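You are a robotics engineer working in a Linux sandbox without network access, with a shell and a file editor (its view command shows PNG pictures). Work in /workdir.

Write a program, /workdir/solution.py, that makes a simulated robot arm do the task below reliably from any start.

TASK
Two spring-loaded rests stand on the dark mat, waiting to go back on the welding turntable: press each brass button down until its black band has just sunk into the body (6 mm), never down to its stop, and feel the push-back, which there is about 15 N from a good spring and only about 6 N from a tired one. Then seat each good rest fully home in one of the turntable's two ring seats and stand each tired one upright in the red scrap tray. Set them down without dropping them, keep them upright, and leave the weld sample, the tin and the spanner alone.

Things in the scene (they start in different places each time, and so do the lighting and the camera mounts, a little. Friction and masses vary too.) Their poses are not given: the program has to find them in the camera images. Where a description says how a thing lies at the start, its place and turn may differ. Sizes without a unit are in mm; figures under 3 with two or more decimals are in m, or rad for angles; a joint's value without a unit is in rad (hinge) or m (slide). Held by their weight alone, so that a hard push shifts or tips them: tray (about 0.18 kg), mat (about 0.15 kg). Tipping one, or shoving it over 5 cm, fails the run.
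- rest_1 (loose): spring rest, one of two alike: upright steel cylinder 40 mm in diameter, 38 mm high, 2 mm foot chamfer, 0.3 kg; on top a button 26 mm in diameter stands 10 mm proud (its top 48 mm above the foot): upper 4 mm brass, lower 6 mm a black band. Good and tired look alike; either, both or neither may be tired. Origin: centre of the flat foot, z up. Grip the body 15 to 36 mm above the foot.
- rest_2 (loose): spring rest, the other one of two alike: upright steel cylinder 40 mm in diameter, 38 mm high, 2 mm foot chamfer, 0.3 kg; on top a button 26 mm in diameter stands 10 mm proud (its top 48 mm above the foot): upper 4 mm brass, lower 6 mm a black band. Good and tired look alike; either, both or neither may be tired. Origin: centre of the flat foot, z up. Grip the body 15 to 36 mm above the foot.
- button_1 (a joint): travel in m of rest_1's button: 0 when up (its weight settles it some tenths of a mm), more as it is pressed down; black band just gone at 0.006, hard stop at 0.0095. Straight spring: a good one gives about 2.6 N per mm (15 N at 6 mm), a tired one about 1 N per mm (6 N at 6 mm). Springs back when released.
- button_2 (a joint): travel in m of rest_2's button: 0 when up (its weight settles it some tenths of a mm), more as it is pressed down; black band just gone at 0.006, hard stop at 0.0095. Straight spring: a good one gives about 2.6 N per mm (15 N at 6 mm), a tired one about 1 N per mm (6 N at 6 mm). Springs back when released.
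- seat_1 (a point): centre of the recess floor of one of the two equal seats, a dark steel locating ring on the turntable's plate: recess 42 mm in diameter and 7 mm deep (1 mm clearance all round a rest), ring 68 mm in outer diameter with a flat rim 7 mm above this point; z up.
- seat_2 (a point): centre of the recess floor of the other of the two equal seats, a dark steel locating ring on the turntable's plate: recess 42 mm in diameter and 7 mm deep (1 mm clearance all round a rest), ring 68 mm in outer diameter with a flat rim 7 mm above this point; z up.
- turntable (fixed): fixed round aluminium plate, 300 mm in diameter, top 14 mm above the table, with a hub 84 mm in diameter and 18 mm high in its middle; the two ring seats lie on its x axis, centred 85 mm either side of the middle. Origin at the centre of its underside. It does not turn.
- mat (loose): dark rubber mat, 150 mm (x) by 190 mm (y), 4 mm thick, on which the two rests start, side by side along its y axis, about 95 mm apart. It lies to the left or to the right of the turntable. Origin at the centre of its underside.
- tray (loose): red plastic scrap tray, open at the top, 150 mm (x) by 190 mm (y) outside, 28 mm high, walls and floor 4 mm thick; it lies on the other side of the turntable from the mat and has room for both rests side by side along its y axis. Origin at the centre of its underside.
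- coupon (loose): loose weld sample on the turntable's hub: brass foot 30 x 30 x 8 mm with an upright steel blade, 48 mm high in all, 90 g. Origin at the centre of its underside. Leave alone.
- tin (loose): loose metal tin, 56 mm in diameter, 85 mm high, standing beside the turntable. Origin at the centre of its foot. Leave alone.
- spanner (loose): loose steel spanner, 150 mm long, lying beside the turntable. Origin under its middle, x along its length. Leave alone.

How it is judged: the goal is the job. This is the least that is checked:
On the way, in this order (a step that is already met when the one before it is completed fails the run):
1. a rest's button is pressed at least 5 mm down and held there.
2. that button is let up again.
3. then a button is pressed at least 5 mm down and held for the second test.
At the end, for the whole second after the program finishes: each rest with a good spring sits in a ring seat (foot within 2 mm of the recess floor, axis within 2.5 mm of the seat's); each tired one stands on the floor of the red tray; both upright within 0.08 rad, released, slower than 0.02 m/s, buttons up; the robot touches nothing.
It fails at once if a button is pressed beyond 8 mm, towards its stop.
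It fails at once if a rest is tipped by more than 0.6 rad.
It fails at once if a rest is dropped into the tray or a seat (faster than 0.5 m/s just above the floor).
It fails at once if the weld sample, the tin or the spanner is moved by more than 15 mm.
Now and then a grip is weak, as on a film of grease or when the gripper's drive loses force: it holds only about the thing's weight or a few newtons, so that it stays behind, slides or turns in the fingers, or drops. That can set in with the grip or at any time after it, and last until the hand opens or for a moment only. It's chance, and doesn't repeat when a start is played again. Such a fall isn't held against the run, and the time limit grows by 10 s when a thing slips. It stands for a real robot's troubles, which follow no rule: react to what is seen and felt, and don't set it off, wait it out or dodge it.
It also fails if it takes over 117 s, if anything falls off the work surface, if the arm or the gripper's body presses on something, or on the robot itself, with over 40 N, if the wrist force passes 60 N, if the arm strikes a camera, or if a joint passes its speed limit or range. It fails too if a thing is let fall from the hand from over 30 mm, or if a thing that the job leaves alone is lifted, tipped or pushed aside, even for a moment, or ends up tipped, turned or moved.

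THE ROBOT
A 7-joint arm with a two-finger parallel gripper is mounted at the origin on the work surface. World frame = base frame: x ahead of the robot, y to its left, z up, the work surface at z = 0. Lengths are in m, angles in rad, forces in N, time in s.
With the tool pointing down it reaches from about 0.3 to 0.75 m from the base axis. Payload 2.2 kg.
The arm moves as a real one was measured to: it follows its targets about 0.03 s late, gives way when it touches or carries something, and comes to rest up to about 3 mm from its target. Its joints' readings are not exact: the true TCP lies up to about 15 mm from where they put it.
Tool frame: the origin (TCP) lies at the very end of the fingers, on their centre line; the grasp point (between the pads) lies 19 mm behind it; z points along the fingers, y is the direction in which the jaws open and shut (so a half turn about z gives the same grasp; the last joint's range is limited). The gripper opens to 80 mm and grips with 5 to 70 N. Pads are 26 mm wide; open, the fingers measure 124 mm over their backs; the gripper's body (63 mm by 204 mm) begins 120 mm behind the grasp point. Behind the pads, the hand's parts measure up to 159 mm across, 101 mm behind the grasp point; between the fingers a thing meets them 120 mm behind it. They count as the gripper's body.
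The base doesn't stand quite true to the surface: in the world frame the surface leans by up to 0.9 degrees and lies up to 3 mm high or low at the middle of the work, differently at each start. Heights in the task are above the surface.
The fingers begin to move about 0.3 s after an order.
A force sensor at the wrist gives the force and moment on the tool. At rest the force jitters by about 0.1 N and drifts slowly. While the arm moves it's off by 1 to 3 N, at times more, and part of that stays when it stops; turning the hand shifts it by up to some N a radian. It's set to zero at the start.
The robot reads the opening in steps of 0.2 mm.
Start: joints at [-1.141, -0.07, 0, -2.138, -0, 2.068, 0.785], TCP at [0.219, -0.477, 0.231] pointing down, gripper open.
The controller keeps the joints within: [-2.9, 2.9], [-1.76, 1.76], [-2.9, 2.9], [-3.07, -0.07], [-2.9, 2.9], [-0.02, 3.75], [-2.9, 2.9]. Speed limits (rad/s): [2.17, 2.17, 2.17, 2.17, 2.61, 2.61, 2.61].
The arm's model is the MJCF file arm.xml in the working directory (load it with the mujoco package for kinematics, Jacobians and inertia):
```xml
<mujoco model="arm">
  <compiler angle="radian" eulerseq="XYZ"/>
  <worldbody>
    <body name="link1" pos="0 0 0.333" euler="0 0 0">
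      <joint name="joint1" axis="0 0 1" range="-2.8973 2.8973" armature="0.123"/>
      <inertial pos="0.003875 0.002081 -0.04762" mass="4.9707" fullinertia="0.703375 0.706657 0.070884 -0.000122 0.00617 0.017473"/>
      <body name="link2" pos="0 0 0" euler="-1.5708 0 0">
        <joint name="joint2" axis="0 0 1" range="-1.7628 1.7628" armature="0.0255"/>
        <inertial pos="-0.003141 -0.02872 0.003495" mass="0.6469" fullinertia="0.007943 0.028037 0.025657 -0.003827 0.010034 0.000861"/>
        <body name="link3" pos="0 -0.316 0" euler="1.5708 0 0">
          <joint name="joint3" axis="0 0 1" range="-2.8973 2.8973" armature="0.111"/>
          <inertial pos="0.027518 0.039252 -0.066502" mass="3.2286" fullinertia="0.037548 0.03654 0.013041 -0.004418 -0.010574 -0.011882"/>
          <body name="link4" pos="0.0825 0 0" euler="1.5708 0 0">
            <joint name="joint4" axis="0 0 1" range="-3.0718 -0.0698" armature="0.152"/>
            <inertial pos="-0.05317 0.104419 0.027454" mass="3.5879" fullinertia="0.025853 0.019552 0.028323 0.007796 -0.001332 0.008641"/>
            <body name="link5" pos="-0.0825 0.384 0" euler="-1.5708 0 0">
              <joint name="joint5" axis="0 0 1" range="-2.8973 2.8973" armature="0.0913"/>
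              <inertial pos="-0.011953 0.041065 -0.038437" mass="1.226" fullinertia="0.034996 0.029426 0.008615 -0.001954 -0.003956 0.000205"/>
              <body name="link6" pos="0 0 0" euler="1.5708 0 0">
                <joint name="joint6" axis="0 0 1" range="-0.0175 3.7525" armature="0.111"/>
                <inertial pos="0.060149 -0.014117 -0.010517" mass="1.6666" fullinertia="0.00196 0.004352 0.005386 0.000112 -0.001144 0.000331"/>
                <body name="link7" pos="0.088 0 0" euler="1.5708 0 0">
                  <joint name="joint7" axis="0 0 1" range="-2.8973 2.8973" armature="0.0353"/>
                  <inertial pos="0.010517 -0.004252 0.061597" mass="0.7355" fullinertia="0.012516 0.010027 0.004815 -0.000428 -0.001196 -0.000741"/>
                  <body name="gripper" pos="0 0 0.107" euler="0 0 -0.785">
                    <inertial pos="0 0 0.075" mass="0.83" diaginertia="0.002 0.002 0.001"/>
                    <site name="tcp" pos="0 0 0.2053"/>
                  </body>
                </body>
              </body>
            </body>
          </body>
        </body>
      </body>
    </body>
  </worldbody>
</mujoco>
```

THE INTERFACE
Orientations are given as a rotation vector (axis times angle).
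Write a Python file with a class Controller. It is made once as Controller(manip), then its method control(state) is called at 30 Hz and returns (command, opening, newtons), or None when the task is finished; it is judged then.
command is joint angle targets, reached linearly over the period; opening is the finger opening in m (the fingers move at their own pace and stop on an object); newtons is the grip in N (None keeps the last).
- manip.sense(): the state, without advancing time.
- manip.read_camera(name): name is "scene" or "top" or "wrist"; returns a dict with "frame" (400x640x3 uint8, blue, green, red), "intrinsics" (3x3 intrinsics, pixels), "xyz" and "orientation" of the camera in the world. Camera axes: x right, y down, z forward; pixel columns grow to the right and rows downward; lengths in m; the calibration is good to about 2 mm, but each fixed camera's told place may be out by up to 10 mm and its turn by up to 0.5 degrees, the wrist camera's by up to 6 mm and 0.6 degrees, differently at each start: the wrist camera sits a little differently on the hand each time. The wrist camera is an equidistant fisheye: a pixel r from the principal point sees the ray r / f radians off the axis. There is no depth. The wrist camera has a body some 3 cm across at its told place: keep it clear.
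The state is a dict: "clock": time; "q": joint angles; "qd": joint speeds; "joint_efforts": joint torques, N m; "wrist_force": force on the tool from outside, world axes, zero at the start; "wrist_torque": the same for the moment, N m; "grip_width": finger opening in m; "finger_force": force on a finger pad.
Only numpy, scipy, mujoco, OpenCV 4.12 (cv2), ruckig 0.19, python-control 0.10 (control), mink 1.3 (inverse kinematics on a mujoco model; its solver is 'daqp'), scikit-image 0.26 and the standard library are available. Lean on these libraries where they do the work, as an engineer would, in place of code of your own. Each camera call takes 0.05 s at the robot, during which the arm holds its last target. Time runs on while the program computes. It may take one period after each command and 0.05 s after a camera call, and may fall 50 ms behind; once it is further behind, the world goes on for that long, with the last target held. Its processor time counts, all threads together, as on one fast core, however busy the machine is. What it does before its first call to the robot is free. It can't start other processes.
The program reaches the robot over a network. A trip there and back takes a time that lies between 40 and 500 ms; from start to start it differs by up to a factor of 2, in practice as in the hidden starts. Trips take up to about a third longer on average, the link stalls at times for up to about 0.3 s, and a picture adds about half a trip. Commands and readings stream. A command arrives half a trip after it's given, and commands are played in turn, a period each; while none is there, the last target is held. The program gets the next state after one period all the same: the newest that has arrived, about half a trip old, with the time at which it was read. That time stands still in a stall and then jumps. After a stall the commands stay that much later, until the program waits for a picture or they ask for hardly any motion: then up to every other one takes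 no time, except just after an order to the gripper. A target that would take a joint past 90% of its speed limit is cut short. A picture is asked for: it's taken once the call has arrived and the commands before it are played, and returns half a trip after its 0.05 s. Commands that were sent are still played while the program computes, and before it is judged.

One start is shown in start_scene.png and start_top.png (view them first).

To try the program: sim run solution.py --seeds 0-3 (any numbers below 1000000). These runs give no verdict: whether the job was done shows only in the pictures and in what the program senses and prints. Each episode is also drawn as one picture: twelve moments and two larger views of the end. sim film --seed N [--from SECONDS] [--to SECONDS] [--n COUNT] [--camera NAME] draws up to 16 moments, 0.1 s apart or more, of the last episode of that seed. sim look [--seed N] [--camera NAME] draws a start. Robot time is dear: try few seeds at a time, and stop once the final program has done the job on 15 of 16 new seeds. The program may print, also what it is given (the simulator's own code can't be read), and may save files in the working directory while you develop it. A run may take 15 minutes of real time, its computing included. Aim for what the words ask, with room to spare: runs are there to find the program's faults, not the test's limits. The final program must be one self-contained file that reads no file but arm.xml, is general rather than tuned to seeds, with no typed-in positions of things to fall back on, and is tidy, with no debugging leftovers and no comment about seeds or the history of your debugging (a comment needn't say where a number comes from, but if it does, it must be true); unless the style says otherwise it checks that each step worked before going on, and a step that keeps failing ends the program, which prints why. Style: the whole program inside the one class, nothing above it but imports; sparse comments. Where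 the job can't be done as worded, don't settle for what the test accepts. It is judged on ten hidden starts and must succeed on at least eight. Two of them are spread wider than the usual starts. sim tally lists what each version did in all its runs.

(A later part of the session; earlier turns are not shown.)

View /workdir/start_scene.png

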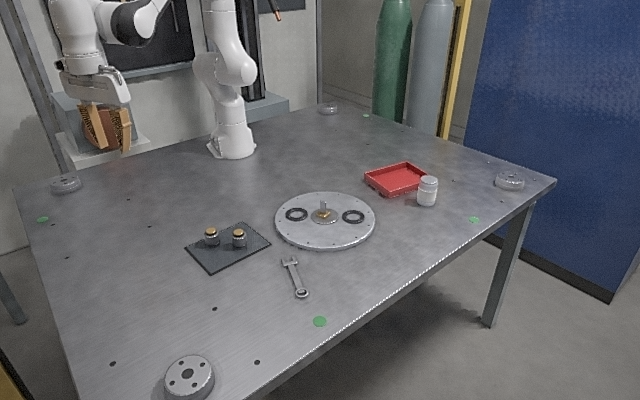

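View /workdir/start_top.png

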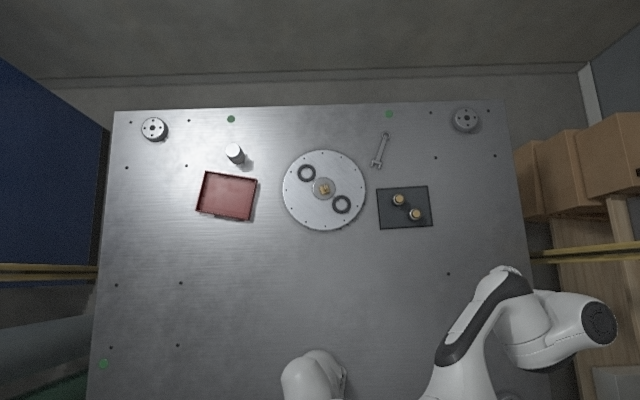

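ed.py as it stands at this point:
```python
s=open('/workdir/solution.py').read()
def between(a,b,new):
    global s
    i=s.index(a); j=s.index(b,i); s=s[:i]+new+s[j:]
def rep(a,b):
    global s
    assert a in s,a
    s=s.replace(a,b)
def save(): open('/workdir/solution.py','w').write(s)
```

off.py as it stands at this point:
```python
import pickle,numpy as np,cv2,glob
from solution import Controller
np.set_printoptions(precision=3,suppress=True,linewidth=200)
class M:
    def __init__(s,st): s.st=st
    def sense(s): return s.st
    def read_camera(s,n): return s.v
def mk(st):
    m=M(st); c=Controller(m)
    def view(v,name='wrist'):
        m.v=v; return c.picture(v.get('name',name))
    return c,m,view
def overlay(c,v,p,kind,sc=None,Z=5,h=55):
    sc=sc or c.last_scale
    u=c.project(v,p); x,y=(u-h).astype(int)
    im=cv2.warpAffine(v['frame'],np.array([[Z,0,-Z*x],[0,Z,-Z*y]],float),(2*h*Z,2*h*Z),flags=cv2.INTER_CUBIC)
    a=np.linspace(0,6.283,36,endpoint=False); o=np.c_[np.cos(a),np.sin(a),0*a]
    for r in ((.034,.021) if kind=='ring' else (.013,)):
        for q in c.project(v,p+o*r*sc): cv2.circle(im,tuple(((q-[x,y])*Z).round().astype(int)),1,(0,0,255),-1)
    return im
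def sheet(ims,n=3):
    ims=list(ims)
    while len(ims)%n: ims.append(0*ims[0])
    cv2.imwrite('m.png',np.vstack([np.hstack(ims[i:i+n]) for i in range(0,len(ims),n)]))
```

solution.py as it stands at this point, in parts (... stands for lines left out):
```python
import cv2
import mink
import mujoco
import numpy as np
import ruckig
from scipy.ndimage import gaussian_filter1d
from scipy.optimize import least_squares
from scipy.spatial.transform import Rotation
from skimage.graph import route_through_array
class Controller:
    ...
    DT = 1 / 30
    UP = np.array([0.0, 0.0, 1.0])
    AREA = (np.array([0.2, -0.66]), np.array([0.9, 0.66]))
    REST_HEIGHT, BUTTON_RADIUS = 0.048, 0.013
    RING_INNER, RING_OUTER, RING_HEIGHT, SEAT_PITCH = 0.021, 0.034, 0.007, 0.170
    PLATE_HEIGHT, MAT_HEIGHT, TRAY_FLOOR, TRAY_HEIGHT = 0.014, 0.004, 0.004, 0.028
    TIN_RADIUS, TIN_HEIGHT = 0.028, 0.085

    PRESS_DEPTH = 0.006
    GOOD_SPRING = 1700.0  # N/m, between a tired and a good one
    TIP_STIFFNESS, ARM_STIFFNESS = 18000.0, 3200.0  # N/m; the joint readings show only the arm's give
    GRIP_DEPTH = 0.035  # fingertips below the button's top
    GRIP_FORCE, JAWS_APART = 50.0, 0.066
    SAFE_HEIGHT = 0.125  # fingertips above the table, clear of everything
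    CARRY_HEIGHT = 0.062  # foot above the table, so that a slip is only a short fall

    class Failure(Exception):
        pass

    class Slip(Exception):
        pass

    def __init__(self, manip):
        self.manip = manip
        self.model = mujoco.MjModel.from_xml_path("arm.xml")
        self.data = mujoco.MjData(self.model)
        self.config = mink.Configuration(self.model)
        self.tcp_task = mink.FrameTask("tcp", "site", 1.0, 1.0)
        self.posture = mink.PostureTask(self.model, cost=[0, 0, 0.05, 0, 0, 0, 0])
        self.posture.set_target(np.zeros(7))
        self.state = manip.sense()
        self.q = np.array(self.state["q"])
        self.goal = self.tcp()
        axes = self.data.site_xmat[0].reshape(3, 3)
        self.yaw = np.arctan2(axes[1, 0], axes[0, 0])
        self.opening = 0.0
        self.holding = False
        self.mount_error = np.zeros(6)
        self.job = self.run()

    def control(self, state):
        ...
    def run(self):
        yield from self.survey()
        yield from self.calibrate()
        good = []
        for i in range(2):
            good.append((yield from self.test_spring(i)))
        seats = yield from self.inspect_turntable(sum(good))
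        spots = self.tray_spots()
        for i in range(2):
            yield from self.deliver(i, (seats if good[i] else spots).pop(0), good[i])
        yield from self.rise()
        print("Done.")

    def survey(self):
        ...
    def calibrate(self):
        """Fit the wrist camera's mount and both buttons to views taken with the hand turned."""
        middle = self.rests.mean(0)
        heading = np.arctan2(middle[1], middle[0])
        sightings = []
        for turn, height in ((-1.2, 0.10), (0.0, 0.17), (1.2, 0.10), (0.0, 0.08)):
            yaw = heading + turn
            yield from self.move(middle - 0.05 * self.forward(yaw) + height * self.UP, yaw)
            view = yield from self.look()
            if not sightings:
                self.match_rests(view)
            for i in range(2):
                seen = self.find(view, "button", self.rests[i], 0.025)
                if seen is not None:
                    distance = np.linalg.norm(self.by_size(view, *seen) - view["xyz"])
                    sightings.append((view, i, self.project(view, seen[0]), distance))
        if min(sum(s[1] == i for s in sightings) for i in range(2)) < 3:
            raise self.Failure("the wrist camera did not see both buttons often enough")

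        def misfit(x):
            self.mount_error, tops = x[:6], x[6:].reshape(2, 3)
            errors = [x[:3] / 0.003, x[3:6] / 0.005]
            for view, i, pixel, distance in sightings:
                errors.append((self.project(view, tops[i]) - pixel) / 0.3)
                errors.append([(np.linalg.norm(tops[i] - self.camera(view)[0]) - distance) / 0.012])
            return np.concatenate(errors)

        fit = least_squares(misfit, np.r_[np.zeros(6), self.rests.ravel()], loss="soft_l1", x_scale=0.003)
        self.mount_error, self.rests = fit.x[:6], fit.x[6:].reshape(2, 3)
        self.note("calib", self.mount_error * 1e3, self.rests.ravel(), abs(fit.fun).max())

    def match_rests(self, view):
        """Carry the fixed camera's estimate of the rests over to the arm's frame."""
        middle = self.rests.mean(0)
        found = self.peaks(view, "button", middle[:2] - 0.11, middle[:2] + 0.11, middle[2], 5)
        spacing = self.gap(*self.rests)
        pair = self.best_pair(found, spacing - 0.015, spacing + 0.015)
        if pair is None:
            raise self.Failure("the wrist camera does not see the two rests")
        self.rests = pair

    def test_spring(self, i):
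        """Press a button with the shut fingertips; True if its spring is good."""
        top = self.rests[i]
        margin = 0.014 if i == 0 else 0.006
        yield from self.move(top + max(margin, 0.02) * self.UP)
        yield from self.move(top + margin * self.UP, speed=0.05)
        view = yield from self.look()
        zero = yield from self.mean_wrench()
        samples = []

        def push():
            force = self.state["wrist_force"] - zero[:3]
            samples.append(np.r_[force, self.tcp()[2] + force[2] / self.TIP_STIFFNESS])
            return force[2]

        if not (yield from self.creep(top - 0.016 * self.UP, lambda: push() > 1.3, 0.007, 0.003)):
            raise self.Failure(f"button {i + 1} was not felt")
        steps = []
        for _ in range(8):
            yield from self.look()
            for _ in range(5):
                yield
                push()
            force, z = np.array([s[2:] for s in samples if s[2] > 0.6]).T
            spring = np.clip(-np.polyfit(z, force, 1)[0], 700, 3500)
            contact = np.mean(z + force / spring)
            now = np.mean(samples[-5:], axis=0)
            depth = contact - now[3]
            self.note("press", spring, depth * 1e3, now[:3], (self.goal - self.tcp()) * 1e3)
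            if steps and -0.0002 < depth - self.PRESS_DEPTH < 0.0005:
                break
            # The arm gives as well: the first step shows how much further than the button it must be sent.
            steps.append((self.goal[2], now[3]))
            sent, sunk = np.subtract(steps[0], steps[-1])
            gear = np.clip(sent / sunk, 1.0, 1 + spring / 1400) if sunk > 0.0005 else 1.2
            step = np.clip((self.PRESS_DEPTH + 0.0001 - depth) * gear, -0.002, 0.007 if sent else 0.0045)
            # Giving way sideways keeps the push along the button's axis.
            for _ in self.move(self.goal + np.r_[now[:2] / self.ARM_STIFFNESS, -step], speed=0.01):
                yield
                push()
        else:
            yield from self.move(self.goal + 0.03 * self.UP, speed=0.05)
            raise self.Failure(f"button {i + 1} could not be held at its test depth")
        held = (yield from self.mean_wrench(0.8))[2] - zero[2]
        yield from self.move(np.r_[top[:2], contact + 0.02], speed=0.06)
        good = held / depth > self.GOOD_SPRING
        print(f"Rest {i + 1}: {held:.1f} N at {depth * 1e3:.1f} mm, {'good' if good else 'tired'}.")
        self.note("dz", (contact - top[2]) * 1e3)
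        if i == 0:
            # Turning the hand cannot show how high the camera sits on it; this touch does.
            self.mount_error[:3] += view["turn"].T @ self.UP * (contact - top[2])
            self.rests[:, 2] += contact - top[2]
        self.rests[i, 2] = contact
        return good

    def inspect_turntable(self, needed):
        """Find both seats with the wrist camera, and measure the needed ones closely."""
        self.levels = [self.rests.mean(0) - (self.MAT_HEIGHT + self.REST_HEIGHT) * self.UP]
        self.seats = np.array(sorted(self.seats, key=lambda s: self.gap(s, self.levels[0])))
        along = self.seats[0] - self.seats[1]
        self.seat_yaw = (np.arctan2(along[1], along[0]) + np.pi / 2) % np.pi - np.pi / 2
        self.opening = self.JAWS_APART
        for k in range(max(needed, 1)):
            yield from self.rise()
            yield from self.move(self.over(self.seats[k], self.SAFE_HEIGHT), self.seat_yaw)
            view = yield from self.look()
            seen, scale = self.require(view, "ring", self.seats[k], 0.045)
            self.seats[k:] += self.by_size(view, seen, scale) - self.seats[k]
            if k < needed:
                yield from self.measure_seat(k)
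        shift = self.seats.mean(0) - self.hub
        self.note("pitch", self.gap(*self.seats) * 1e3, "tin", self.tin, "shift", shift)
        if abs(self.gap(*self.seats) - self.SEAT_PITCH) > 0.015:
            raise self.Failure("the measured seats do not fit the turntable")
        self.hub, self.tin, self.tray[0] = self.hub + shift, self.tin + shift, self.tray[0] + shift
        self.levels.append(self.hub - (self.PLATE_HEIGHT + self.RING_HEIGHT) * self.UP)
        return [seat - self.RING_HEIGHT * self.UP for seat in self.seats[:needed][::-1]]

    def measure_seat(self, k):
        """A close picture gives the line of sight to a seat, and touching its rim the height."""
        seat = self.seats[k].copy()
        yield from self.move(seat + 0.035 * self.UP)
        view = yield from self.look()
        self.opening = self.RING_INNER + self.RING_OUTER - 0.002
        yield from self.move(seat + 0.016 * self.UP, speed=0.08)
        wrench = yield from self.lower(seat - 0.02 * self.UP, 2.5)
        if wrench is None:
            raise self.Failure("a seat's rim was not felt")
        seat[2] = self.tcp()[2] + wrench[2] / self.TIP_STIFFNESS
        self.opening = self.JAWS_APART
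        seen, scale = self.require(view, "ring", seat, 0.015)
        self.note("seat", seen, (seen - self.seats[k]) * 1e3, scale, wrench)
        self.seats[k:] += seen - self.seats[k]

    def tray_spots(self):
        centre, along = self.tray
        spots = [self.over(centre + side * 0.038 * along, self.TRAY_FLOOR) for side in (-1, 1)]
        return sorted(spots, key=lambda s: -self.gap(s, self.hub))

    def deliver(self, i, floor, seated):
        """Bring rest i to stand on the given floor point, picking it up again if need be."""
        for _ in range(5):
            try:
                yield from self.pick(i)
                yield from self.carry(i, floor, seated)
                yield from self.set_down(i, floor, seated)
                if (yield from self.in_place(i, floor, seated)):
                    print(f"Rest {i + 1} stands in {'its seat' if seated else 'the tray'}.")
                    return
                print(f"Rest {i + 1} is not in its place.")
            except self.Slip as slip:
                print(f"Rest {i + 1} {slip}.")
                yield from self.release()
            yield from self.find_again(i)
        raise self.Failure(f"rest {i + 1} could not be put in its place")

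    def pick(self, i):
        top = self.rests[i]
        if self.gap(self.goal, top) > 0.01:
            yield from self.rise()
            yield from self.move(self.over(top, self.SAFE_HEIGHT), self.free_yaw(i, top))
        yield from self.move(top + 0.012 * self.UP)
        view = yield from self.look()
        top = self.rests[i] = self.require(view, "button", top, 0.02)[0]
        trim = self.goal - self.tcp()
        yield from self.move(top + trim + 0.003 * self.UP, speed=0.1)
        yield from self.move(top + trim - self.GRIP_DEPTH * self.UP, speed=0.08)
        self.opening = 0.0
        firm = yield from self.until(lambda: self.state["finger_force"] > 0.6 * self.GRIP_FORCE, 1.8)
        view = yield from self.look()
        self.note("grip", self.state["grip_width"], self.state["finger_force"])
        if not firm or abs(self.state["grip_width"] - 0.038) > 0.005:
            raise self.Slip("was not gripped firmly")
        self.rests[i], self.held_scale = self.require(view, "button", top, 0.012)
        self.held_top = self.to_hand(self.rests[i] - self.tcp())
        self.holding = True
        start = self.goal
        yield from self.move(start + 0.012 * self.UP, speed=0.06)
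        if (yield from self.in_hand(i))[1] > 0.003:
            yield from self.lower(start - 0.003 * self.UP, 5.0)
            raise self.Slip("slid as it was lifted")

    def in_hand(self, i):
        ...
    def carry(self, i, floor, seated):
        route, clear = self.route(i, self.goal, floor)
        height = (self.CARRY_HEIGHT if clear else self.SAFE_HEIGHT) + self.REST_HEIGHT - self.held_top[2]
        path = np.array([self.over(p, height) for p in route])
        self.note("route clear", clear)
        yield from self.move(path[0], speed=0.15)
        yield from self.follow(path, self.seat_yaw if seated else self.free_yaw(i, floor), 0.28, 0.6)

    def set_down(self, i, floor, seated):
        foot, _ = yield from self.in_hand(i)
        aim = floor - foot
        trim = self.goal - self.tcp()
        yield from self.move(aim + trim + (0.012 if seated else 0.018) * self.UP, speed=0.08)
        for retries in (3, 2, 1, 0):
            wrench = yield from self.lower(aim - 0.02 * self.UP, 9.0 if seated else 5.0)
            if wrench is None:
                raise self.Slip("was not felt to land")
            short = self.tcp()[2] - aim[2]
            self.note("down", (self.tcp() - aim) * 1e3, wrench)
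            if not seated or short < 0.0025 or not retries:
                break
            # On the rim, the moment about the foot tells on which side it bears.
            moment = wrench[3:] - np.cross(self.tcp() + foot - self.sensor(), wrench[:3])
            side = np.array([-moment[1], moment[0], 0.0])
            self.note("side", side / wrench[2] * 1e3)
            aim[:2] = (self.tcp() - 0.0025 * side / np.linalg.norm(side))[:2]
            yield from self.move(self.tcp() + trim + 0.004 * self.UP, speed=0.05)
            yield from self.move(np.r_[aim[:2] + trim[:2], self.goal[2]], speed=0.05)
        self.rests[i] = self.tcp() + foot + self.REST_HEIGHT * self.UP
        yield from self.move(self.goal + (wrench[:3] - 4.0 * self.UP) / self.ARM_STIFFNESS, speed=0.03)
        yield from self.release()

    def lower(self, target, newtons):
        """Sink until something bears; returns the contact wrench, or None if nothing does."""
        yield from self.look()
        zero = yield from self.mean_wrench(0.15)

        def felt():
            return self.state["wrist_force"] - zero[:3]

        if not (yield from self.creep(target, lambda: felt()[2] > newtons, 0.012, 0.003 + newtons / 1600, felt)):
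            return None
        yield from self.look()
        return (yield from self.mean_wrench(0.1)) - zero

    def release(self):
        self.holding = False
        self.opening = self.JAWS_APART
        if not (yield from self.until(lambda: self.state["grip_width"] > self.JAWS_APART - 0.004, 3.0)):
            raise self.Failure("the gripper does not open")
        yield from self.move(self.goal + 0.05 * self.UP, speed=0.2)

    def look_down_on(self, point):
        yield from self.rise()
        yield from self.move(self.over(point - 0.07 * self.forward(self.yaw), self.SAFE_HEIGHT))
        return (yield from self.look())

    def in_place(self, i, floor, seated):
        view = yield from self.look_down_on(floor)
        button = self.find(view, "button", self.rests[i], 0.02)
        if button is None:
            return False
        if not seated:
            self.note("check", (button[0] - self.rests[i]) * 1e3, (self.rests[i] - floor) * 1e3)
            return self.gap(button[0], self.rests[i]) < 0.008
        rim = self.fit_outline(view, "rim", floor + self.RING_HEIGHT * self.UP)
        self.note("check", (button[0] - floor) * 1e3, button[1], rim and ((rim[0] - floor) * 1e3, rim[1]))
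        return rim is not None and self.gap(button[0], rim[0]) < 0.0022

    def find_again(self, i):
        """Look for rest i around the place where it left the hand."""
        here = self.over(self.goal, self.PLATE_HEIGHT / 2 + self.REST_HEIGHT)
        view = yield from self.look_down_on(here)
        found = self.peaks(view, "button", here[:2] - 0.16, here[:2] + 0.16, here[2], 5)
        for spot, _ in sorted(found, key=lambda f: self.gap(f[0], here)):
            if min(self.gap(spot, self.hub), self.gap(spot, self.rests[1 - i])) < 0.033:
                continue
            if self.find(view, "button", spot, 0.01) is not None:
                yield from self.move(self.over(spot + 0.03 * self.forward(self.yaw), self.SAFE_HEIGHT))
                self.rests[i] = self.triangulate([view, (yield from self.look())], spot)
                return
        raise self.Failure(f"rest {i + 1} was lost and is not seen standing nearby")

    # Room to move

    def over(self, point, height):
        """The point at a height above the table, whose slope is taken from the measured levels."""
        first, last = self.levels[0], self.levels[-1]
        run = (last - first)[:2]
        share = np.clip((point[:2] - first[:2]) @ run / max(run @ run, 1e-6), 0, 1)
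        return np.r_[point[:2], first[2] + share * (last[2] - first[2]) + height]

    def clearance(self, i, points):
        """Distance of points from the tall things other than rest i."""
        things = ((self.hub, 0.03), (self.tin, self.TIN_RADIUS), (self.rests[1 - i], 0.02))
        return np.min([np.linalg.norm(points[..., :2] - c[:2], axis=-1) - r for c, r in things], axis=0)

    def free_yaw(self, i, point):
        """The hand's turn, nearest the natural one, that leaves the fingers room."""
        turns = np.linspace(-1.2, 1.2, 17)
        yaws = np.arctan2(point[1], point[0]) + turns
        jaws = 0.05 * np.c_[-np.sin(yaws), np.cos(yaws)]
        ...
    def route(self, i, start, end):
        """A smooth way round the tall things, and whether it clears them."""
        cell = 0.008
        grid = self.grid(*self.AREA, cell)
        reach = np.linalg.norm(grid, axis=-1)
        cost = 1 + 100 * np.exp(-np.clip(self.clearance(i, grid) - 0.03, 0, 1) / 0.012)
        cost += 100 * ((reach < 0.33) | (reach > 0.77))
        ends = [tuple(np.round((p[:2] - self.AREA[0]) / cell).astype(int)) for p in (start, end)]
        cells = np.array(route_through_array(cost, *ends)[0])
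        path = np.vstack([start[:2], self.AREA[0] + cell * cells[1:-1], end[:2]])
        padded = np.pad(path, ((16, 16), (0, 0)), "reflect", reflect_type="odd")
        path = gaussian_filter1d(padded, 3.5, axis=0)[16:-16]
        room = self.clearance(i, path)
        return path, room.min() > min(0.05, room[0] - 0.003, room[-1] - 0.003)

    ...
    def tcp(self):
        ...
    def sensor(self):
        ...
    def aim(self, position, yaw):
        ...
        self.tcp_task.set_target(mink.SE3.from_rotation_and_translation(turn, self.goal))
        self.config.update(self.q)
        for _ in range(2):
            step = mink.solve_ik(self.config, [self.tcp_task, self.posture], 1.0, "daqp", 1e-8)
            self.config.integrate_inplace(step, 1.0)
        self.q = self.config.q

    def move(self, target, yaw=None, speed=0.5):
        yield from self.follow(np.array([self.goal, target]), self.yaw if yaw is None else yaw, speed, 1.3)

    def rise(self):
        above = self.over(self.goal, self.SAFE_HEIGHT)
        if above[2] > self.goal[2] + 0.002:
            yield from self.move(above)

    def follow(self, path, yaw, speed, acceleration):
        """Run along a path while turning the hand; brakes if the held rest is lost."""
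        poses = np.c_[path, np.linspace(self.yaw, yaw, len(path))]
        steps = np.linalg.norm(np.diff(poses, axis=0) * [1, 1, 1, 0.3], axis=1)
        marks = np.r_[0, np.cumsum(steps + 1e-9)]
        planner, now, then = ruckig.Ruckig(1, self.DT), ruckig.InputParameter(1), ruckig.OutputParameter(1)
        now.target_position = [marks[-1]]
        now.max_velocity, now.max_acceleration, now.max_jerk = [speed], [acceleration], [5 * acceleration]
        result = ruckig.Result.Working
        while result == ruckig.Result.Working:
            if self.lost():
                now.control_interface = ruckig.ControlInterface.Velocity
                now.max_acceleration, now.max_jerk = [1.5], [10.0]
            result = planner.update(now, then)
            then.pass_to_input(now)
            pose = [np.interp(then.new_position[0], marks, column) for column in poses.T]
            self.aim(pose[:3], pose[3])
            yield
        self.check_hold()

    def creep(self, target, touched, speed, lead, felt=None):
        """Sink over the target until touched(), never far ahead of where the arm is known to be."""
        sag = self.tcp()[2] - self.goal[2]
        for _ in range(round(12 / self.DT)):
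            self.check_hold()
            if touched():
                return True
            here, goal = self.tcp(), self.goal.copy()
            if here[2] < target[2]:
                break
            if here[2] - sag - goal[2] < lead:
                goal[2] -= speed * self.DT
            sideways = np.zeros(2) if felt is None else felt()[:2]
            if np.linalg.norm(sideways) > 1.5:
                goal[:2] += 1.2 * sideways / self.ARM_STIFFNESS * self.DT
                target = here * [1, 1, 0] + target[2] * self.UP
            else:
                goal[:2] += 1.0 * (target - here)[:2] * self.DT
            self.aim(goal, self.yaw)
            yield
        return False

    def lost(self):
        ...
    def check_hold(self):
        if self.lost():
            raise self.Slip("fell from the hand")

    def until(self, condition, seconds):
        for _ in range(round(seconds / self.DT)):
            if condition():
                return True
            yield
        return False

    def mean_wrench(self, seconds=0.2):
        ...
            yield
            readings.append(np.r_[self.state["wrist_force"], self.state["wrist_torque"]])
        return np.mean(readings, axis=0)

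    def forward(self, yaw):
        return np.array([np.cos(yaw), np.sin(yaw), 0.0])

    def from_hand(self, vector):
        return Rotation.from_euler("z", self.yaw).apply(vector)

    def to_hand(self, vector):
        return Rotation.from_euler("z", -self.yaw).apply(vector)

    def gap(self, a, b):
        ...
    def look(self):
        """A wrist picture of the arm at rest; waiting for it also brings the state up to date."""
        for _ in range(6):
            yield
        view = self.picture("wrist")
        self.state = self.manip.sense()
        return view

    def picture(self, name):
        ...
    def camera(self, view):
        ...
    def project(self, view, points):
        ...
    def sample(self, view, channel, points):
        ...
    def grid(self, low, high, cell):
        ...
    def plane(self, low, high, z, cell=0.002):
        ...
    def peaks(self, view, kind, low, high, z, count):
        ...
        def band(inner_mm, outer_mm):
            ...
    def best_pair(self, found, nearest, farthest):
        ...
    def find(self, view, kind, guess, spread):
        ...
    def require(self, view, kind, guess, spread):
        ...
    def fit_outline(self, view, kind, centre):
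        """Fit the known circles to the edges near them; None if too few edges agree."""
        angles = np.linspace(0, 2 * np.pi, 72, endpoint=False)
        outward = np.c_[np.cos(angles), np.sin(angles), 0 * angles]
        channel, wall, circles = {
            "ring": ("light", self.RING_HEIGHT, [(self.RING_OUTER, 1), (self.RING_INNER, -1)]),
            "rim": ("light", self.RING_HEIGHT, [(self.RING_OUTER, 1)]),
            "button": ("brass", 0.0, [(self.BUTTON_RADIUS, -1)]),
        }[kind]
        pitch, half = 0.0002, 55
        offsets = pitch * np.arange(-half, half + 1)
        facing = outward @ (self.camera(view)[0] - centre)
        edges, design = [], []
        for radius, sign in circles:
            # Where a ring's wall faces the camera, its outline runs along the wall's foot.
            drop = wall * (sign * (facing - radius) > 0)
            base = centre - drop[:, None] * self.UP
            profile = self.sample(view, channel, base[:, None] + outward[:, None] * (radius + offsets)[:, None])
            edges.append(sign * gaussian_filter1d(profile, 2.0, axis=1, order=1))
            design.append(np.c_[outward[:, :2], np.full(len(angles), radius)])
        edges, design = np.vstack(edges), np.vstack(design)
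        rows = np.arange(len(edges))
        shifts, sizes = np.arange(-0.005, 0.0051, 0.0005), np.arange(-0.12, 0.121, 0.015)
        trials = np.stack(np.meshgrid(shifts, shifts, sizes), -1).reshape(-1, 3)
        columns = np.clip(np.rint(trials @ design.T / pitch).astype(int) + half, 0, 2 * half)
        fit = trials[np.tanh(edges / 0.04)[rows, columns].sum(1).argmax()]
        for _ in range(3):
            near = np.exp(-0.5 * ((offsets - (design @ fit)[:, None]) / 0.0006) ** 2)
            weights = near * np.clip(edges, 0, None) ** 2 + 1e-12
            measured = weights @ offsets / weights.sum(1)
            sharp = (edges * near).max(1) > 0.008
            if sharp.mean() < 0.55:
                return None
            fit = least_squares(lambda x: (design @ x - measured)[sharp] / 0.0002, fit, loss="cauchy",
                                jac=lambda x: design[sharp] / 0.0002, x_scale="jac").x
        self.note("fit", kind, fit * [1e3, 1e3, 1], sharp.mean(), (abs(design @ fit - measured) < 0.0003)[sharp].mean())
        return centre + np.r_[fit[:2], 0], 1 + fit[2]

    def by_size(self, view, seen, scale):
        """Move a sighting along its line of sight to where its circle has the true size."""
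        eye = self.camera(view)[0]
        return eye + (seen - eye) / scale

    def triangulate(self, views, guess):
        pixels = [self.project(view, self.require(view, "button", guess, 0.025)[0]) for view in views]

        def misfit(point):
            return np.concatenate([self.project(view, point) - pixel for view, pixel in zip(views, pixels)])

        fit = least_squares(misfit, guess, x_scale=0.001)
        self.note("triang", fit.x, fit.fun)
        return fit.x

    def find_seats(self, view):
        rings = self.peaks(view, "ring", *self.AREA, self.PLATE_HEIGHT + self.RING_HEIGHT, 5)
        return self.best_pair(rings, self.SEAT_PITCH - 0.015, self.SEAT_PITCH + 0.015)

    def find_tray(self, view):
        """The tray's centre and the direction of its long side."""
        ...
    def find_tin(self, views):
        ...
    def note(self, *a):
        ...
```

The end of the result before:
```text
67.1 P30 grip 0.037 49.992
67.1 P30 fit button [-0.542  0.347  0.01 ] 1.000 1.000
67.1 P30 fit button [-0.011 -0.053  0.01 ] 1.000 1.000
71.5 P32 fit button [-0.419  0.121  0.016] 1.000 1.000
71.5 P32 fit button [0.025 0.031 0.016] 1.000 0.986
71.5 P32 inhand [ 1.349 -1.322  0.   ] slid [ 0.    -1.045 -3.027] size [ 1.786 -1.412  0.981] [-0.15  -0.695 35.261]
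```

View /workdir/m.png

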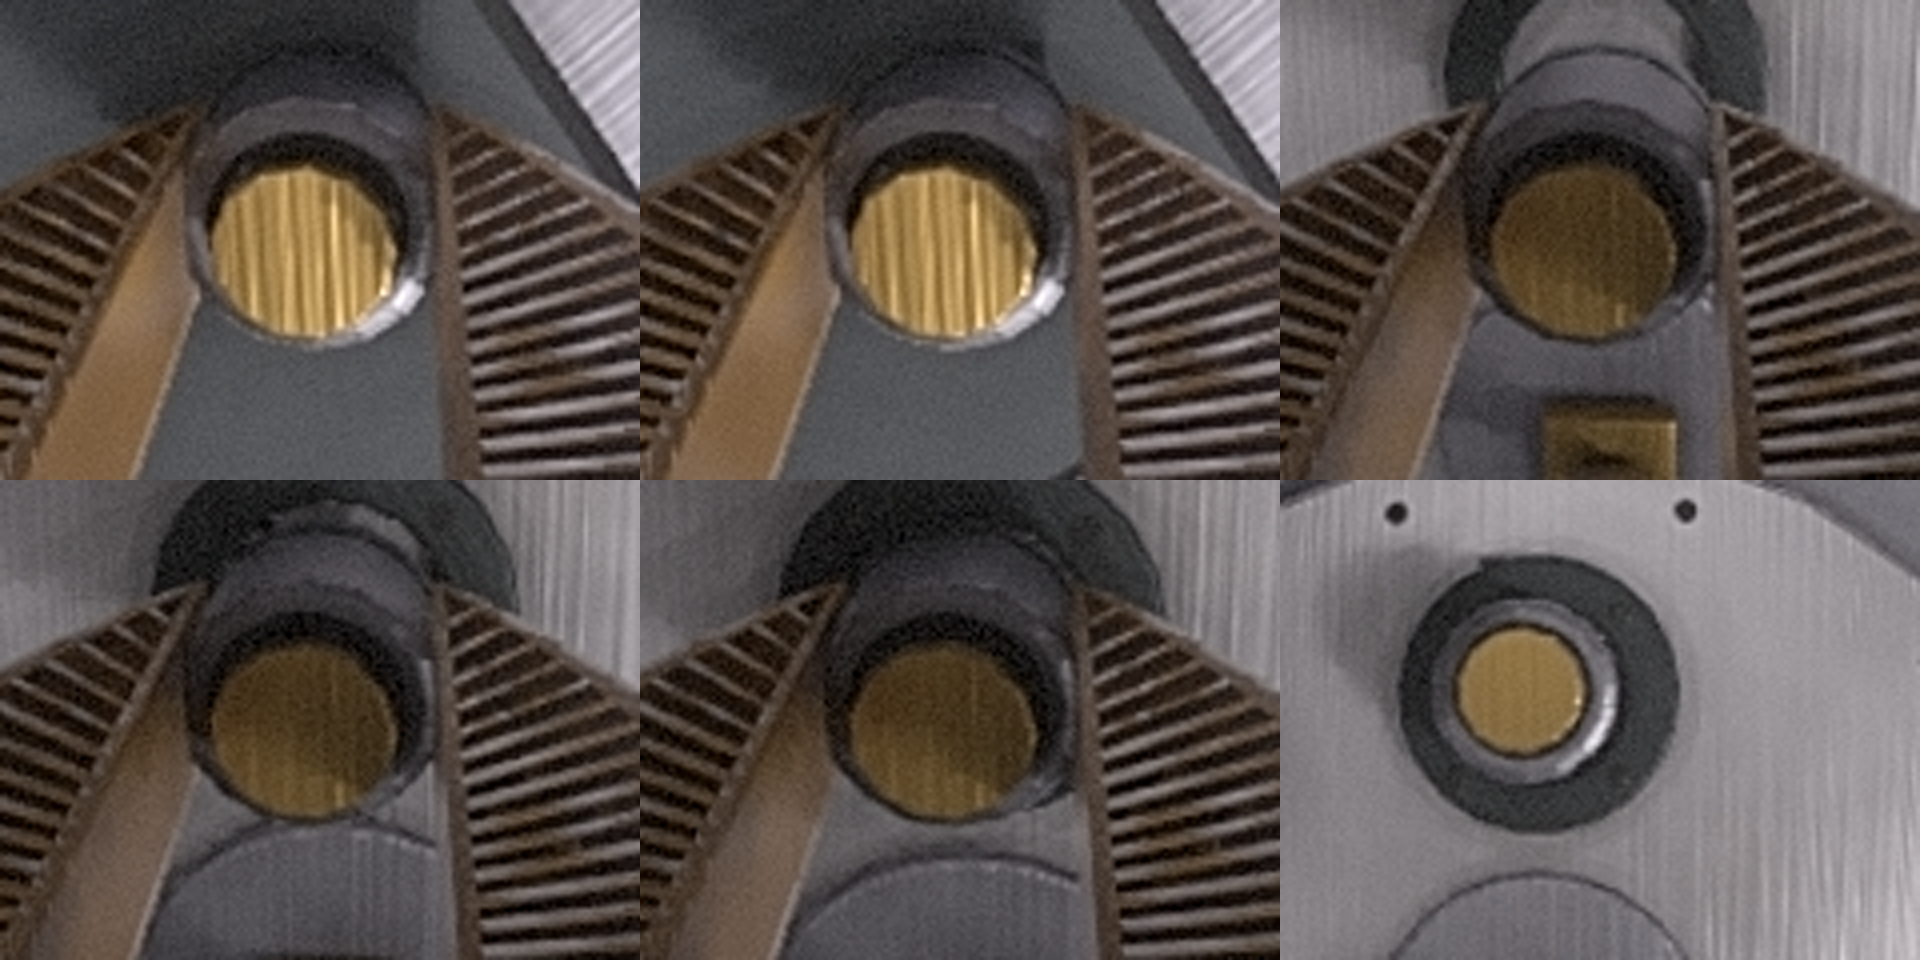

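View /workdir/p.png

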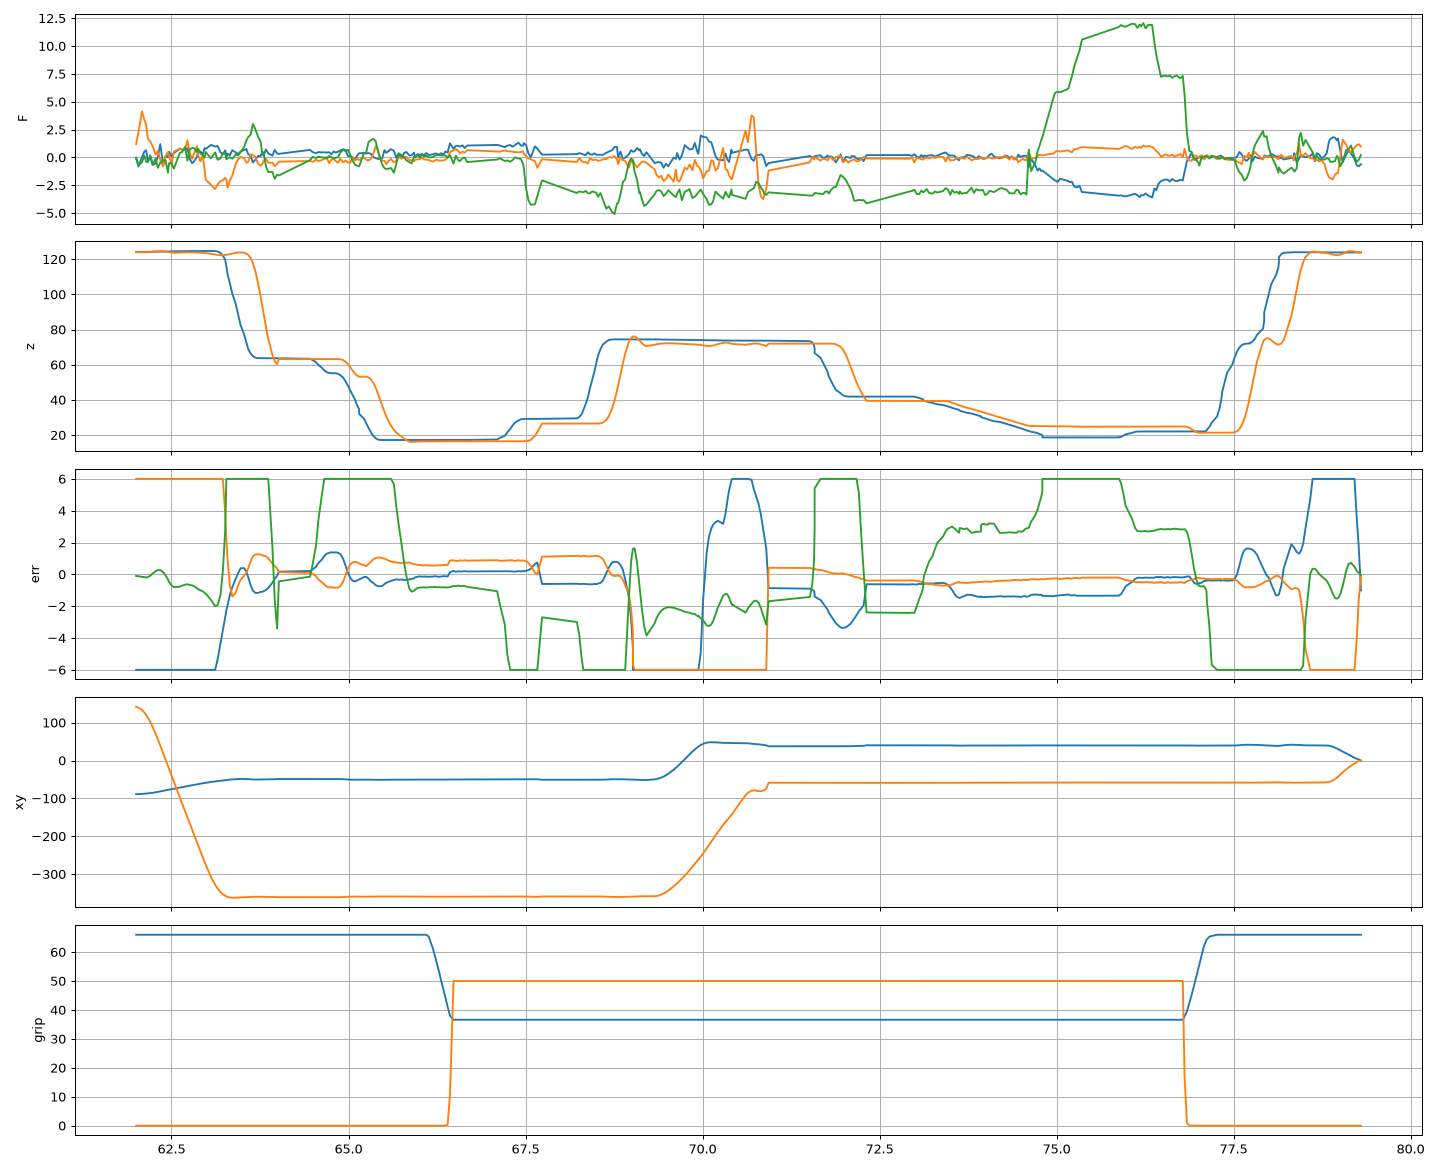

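```bash
cd /workdir; python - <<'E'
from ed import *
rep("CARRY_HEIGHT = 0.062","CARRY_HEIGHT = 0.068")
rep("        self.mount_error = np.zeros(6)\n","        self.mount_error = np.zeros(6)\n        self.springs = []\n")
between("        yield from self.survey()\n","        yield from self.rise()\n        print",'''        yield from self.survey()
        yield from self.calibrate()
        for i in range(2):
            self.springs.append((yield from self.test_spring(i)))
        good = [spring > self.GOOD_SPRING for spring in self.springs]
        seats = yield from self.inspect_turntable(sum(good))
        spots = self.tray_spots(2 - sum(good))
        for i in range(2):
            yield from self.deliver(i, (seats if good[i] else spots).pop(0), good[i])
''')
rep("        yield from self.rise()\n        print(\"Done.\")","        print(\"Done.\")")
rep('''        middle = self.rests.mean(0)
        heading =''','''        view = yield from self.look()
        self.lens_to_tips = view["turn"].T @ (self.tcp() - view["xyz"])
        middle = self.rests.mean(0)
        heading =''')
rep("True if its spring is good.","returns its spring's stiffness.")
rep("margin = 0.014 if i == 0 else 0.006","margin = 0.017 if i == 0 else 0.007")
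rep("top + max(margin, 0.02) * self.UP","top + (margin + 0.012) * self.UP")
between("            samples.append(np.r_[force,","            spring = np.clip",'''            if force[2] < 0.6:
                samples.clear()
            else:
                samples.append(np.r_[force, self.tcp()[2] + force[2] / self.TIP_STIFFNESS])
            return force[2]

        steps = []
        for _ in range(8):
            if not samples:
                yield from self.creep(top - 0.016 * self.UP, lambda: push() > 1.3, 0.008, 0.003)
            yield from self.look()
            for _ in range(5):
                yield
                push()
            if len(samples) < 5:
                samples.clear()
                continue
            force, z = np.array(samples)[:, 2:].T
            if force[-1] > 22:
                yield from self.move(self.goal + 0.03 * self.UP, speed=0.05)
                raise self.Failure(f"button {i + 1} does not yield")
''')
rep("could not be held at its test depth","could not be pressed to its test depth")
rep('''        good = held / depth > self.GOOD_SPRING
        print(f"Rest {i + 1}: {held:.1f} N at {depth * 1e3:.1f} mm, {'good' if good else 'tired'}.")
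''','''        verdict = "good" if held / depth > self.GOOD_SPRING else "tired"
        print(f"Rest {i + 1}: {held:.1f} N at {depth * 1e3:.1f} mm, {verdict}.")
''')
rep("        return good\n","        return held / depth\n")
rep("        self.seat_yaw = (np.arctan2(along[1], along[0]) + np.pi / 2) % np.pi - np.pi / 2\n",
"""        least = np.arctan2(self.hub[1], self.hub[0]) - 1.3
        self.seat_yaw = least + (np.arctan2(along[1], along[0]) - least) % np.pi
""")
rep('''        wrench = yield from self.lower(seat - 0.02 * self.UP, 2.5)
        if wrench is None:
            raise self.Failure("a seat's rim was not felt")
''','''        wrench = yield from self.lower(seat - 0.02 * self.UP, 2.5)
''')
between("    def tray_spots","    def deliver",'''    def tray_spots(self, needed):
        centre, along = self.tray
        sides = (-1, 1) if needed == 2 else (0,)
        spots = [self.over(centre + side * 0.038 * along, self.TRAY_FLOOR) for side in sides]
        return sorted(spots, key=lambda s: -self.gap(s, self.hub))

''')
between("        self.rests[i], self.held_scale","    def carry",'''        self.rests[i] = self.require(view, "button", top, 0.012)[0]
        self.held_top = view["turn"].T @ (self.rests[i] - view["xyz"])
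        self.holding = True
        start = self.goal
        yield from self.move(start + 0.012 * self.UP, speed=0.06)
        if (yield from self.in_hand())[1] > 0.003:
            yield from self.lower(start - 0.025 * self.UP, 4.0)
            raise self.Slip("slid as it was lifted")

    def in_hand(self):
        """The held rest's foot relative to the fingertips, and how far it has slid."""
        view = yield from self.look()
        self.check_hold()
        top = expected = view["xyz"] + view["turn"] @ self.held_top
        found = self.find(view, "button", expected, 0.018)
        if found is None:
            top = expected - 0.03 * self.UP
        elif self.gap(found[0], expected) > 0.0006:
            # A rest that has moved in the picture is taken to have slid along the fingers.
            eye, ahead = self.camera(view)[0], self.forward(self.yaw)
            sight = found[0] - eye
            top = eye + sight * ((expected - eye) @ ahead) / (sight @ ahead)
        tips = view["xyz"] + view["turn"] @ self.lens_to_tips
        self.note("inhand", found and (found[0] - expected) * 1e3, found and found[1], "slid", (top - expected) * 1e3, (top - tips) * 1e3)
        return top - tips - self.REST_HEIGHT * self.UP, abs(top[2] - expected[2])

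''')
rep("self.REST_HEIGHT - self.held_top[2]","self.REST_HEIGHT - self.GRIP_DEPTH")
rep("self.in_hand(i)","self.in_hand()")
rep("""self.lower(aim - 0.02 * self.UP, 9.0 if seated else 5.0)
            if wrench is None:
                raise self.Slip("was not felt to land")
""","""self.lower(aim - 0.04 * self.UP, 9.0 if seated else 5.0)
""")
rep("returns the contact wrench, or None if nothing does.","returns the contact wrench.")
between("        if not (yield from self.creep(target, lambda: felt()","    def release",'''        for _ in range(3):
            yield from self.creep(target, lambda: felt()[2] > newtons, 0.012, 0.003 + newtons / 1600, felt)
            yield from self.look()
            wrench = (yield from self.mean_wrench(0.1)) - zero
            if wrench[2] > 0.4 * newtons:
                return wrench
        raise self.Failure("no lasting contact was felt on the way down")

''')
between("    def in_place","    # Room to move",'''    def in_place(self, i, floor, seated):
        view = yield from self.look_down_on(floor)
        button = self.find(view, "button", floor + self.REST_HEIGHT * self.UP, 0.02)
        if button is None:
            return False
        if seated:
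            rim = self.fit_outline(view, "rim", floor + self.RING_HEIGHT * self.UP)
            self.note("check", (button[0] - floor) * 1e3, button[1], rim and ((rim[0] - button[0]) * 1e3, rim[1]))
            return rim is not None and self.gap(button[0], rim[0]) < 0.0025
        around = np.r_[button[0][:2], floor[2]] + 0.03 * self.circle(36)
        red = np.mean(self.sample(view, "red", around[None]) > 0.1)
        self.note("check", (button[0] - self.rests[i]) * 1e3, (self.rests[i] - floor) * 1e3, red)
        return self.gap(button[0], self.rests[i]) < 0.008 and red > 0.7

    def find_again(self, i):
        """Look for rest i around the place where it left the hand, and feel how high it stands."""
        here = self.over(self.goal, self.PLATE_HEIGHT / 2 + self.REST_HEIGHT)
        self.opening = self.JAWS_APART
        view = yield from self.look_down_on(here)
        spots = self.peaks(view, "button", here[:2] - 0.16, here[:2] + 0.16, here[2], 5)
        for spot, _ in spots:
            found = self.find(view, "button", spot, 0.01)
            if found and min(self.gap(spot, self.hub), self.gap(spot, self.rests[1 - i])) > 0.033:
                break
        else:
            raise self.Failure(f"rest {i + 1} was lost and is not seen standing nearby")
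        top = self.by_size(view, *found)
        self.note("refound", top, found[1], spots)
        self.opening = 0.0
        yield from self.move(self.over(top, self.SAFE_HEIGHT), self.free_yaw(i, top))
        yield from self.until(lambda: self.state["grip_width"] < 0.01, 1.5)
        yield from self.move(top + 0.014 * self.UP, speed=0.15)
        force = (yield from self.lower(top - 0.025 * self.UP, 2.0))[2]
        top[2] = self.tcp()[2] + force / self.springs[i] + force / self.TIP_STIFFNESS
        self.note("touched", top, force)
        self.rests[i] = top
        yield from self.move(top + 0.012 * self.UP, speed=0.1)
        yield from self.open_jaws()

''')
between("    def release","    def look_down_on",'''    def open_jaws(self):
        self.holding = False
        self.opening = self.JAWS_APART
        if not (yield from self.until(lambda: self.state["grip_width"] > self.JAWS_APART - 0.004, 3.0)):
            raise self.Failure("the gripper does not open")

    def release(self):
        yield from self.open_jaws()
        yield from self.move(self.goal + 0.05 * self.UP, speed=0.2)

''')
rep("""        self.opening = self.JAWS_APART
        view = yield from self.look_down_on(here)""","        view = yield from self.look_down_on(here)")
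rep("""                yield from self.release()
            yield from self.find_again(i)
""","""                yield from self.release()
                if self.gap(self.goal, self.rests[i]) < 0.005 and not slip.args[1]:
                    continue
            yield from self.find_again(i)
""")
rep("""                if self.gap(self.goal, self.rests[i]) < 0.005 and not slip.args[1]:
                    continue
""","""                if not isinstance(slip, self.Fall):
                    continue
""")
rep("""    class Slip(Exception):
        pass
""","""    class Slip(Exception):
        \"\"\"The grip did not hold, and the rest still stands where it stood.\"\"\"

    class Fall(Slip):
        \"\"\"The rest has left the hand.\"\"\"
""")
rep("""    class Failure(Exception):
        pass
""","""    class Failure(Exception):
        \"\"\"The job cannot go on.\"\"\"
""")
rep('self.Slip("fell from','self.Fall("fell from')
rep("1 + 100 * np.exp(-np.clip(self.clearance(i, grid) - 0.03, 0, 1) / 0.012)","1 + 12 * np.exp(-np.clip(self.clearance(i, grid) - 0.03, -0.01, 1) / 0.015)")
between("    def move(","    def rise",'''    def move(self, target, yaw=None, speed=0.5):
        """Go to a point, swinging round the base."""
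        ends = [(np.hypot(x, y), np.arctan2(y, x), z) for x, y, z in (self.goal, target)]
        reach, heading, z = np.linspace(*ends, 60).T
        path = np.c_[reach * np.cos(heading), reach * np.sin(heading), z]
        yield from self.follow(path, self.yaw if yaw is None else yaw, speed, 1.3)

''')
rep("[1, 1, 1, 0.3]","[1, 1, 1, 0.35]")
rep("                return True\n            here, goal","                return\n            here, goal")
rep("""            self.aim(goal, self.yaw)
            yield
        return False
""","""            self.aim(goal, self.yaw)
            yield
        raise self.Failure("nothing was felt where a contact was due")
""")
between("    def from_hand","    def gap",'''    def circle(self, count):
        return np.array([self.forward(2 * np.pi * k / count) for k in range(count)])

''')
rep("""        angles = np.linspace(0, 2 * np.pi, 72, endpoint=False)
        outward = np.c_[np.cos(angles), np.sin(angles), 0 * angles]
""","        outward = self.circle(72)\n")
rep("len(angles)","len(outward)")
rep("np.arange(-0.12, 0.121, 0.015)","np.arange(-0.165, 0.121, 0.015)")
rep("        for _ in range(3):\n            near =","        for _ in range(6):\n            near =")
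between("            fit = least_squares(lambda x: (design","        self.note(\"fit\"",'''            trust = sharp / np.hypot(1, (design @ fit - measured) / 0.0002)
            fit = np.linalg.lstsq(design * trust[:, None], measured * trust)[0]
''')
between("    def triangulate","    def find_seats","")
save()
E
cat > t4.py <<'E'
from off import *
import matplotlib; matplotlib.use('Agg'); import matplotlib.pyplot as plt
fs=[f for f in sorted(glob.glob('d/r_3*')) if '3295' not in f]
f,ax=plt.subplots(2,3,figsize=(18,9))
for f,a in zip(fs,ax.ravel()):
    L,P,N,ex=pickle.load(open(f,'rb')); c,m,view=mk(L[0][0]); m.read_camera=lambda n:P[0] if n=='top' else P[1]
    list(c.survey()); c.levels=[np.zeros(3)]; v=c.picture('top')
    print(f,c.tin_score.max(),[round(p[1],2) for p in c.peaks(v,'button',*c.AREA,.052,5)],[round(p[1],2) for p in c.peaks(v,'ring',*c.AREA,.021,4)])
    a.imshow(c.sample(v,'frame',c.plane(*c.AREA,.03))[...,::-1],extent=(-.66,.66,.9,.2)); a.plot(c.tin[1],c.tin[0],'rx')
    for i in range(2):
        for e in list(c.seats)+c.tray_spots(2)[:1]:
            p,ok=c.route(i,c.rests[i],e); a.plot(p[:,1],p[:,0],'c' if ok else 'r',lw=.8); print(round(c.clearance(i,p).min(),3),end=' ')
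    print()
plt.tight_layout(); plt.savefig('p.png',dpi=100)
E
python t4.py
```

View /workdir/p.png

```text
d/r_3018_533.pkl 0.33042804670021086 [0.16, 0.16, 0.12] [0.93, 0.87, 0.25, 0.2]
0.056 0.056 0.061 0.056 0.056 0.061 
d/r_3238_340.pkl 0.39080591692211625 [0.13, 0.13, 0.09] [0.84, 0.83, 0.34, 0.31]
0.056 0.056 0.096 0.056 0.056 0.09 
d/r_3262_249.pkl 0.5345273780737758 [0.13, 0.12, 0.1] [0.86, 0.77, 0.39, 0.32]
0.055 0.055 0.084 0.055 0.055 0.085 
d/r_3268_322.pkl 0.49139953516387763 [0.3, 0.29, 0.1] [0.84, 0.84, 0.48, 0.24]
0.054 0.054 0.066 0.054 0.054 0.066 
d/r_3270_377.pkl 0.625047692013773 [0.2, 0.17, 0.12] [0.93, 0.88, 0.27, 0.15]
0.05 0.05 0.05 0.05 0.05 0.05 
d/r_3648_449.pkl 0.32180099589857053 [0.13, 0.13, 0.09] [0.67, 0.65, 0.19, 0.16]
0.055 0.055 0.1 0.055 0.055 0.091
```

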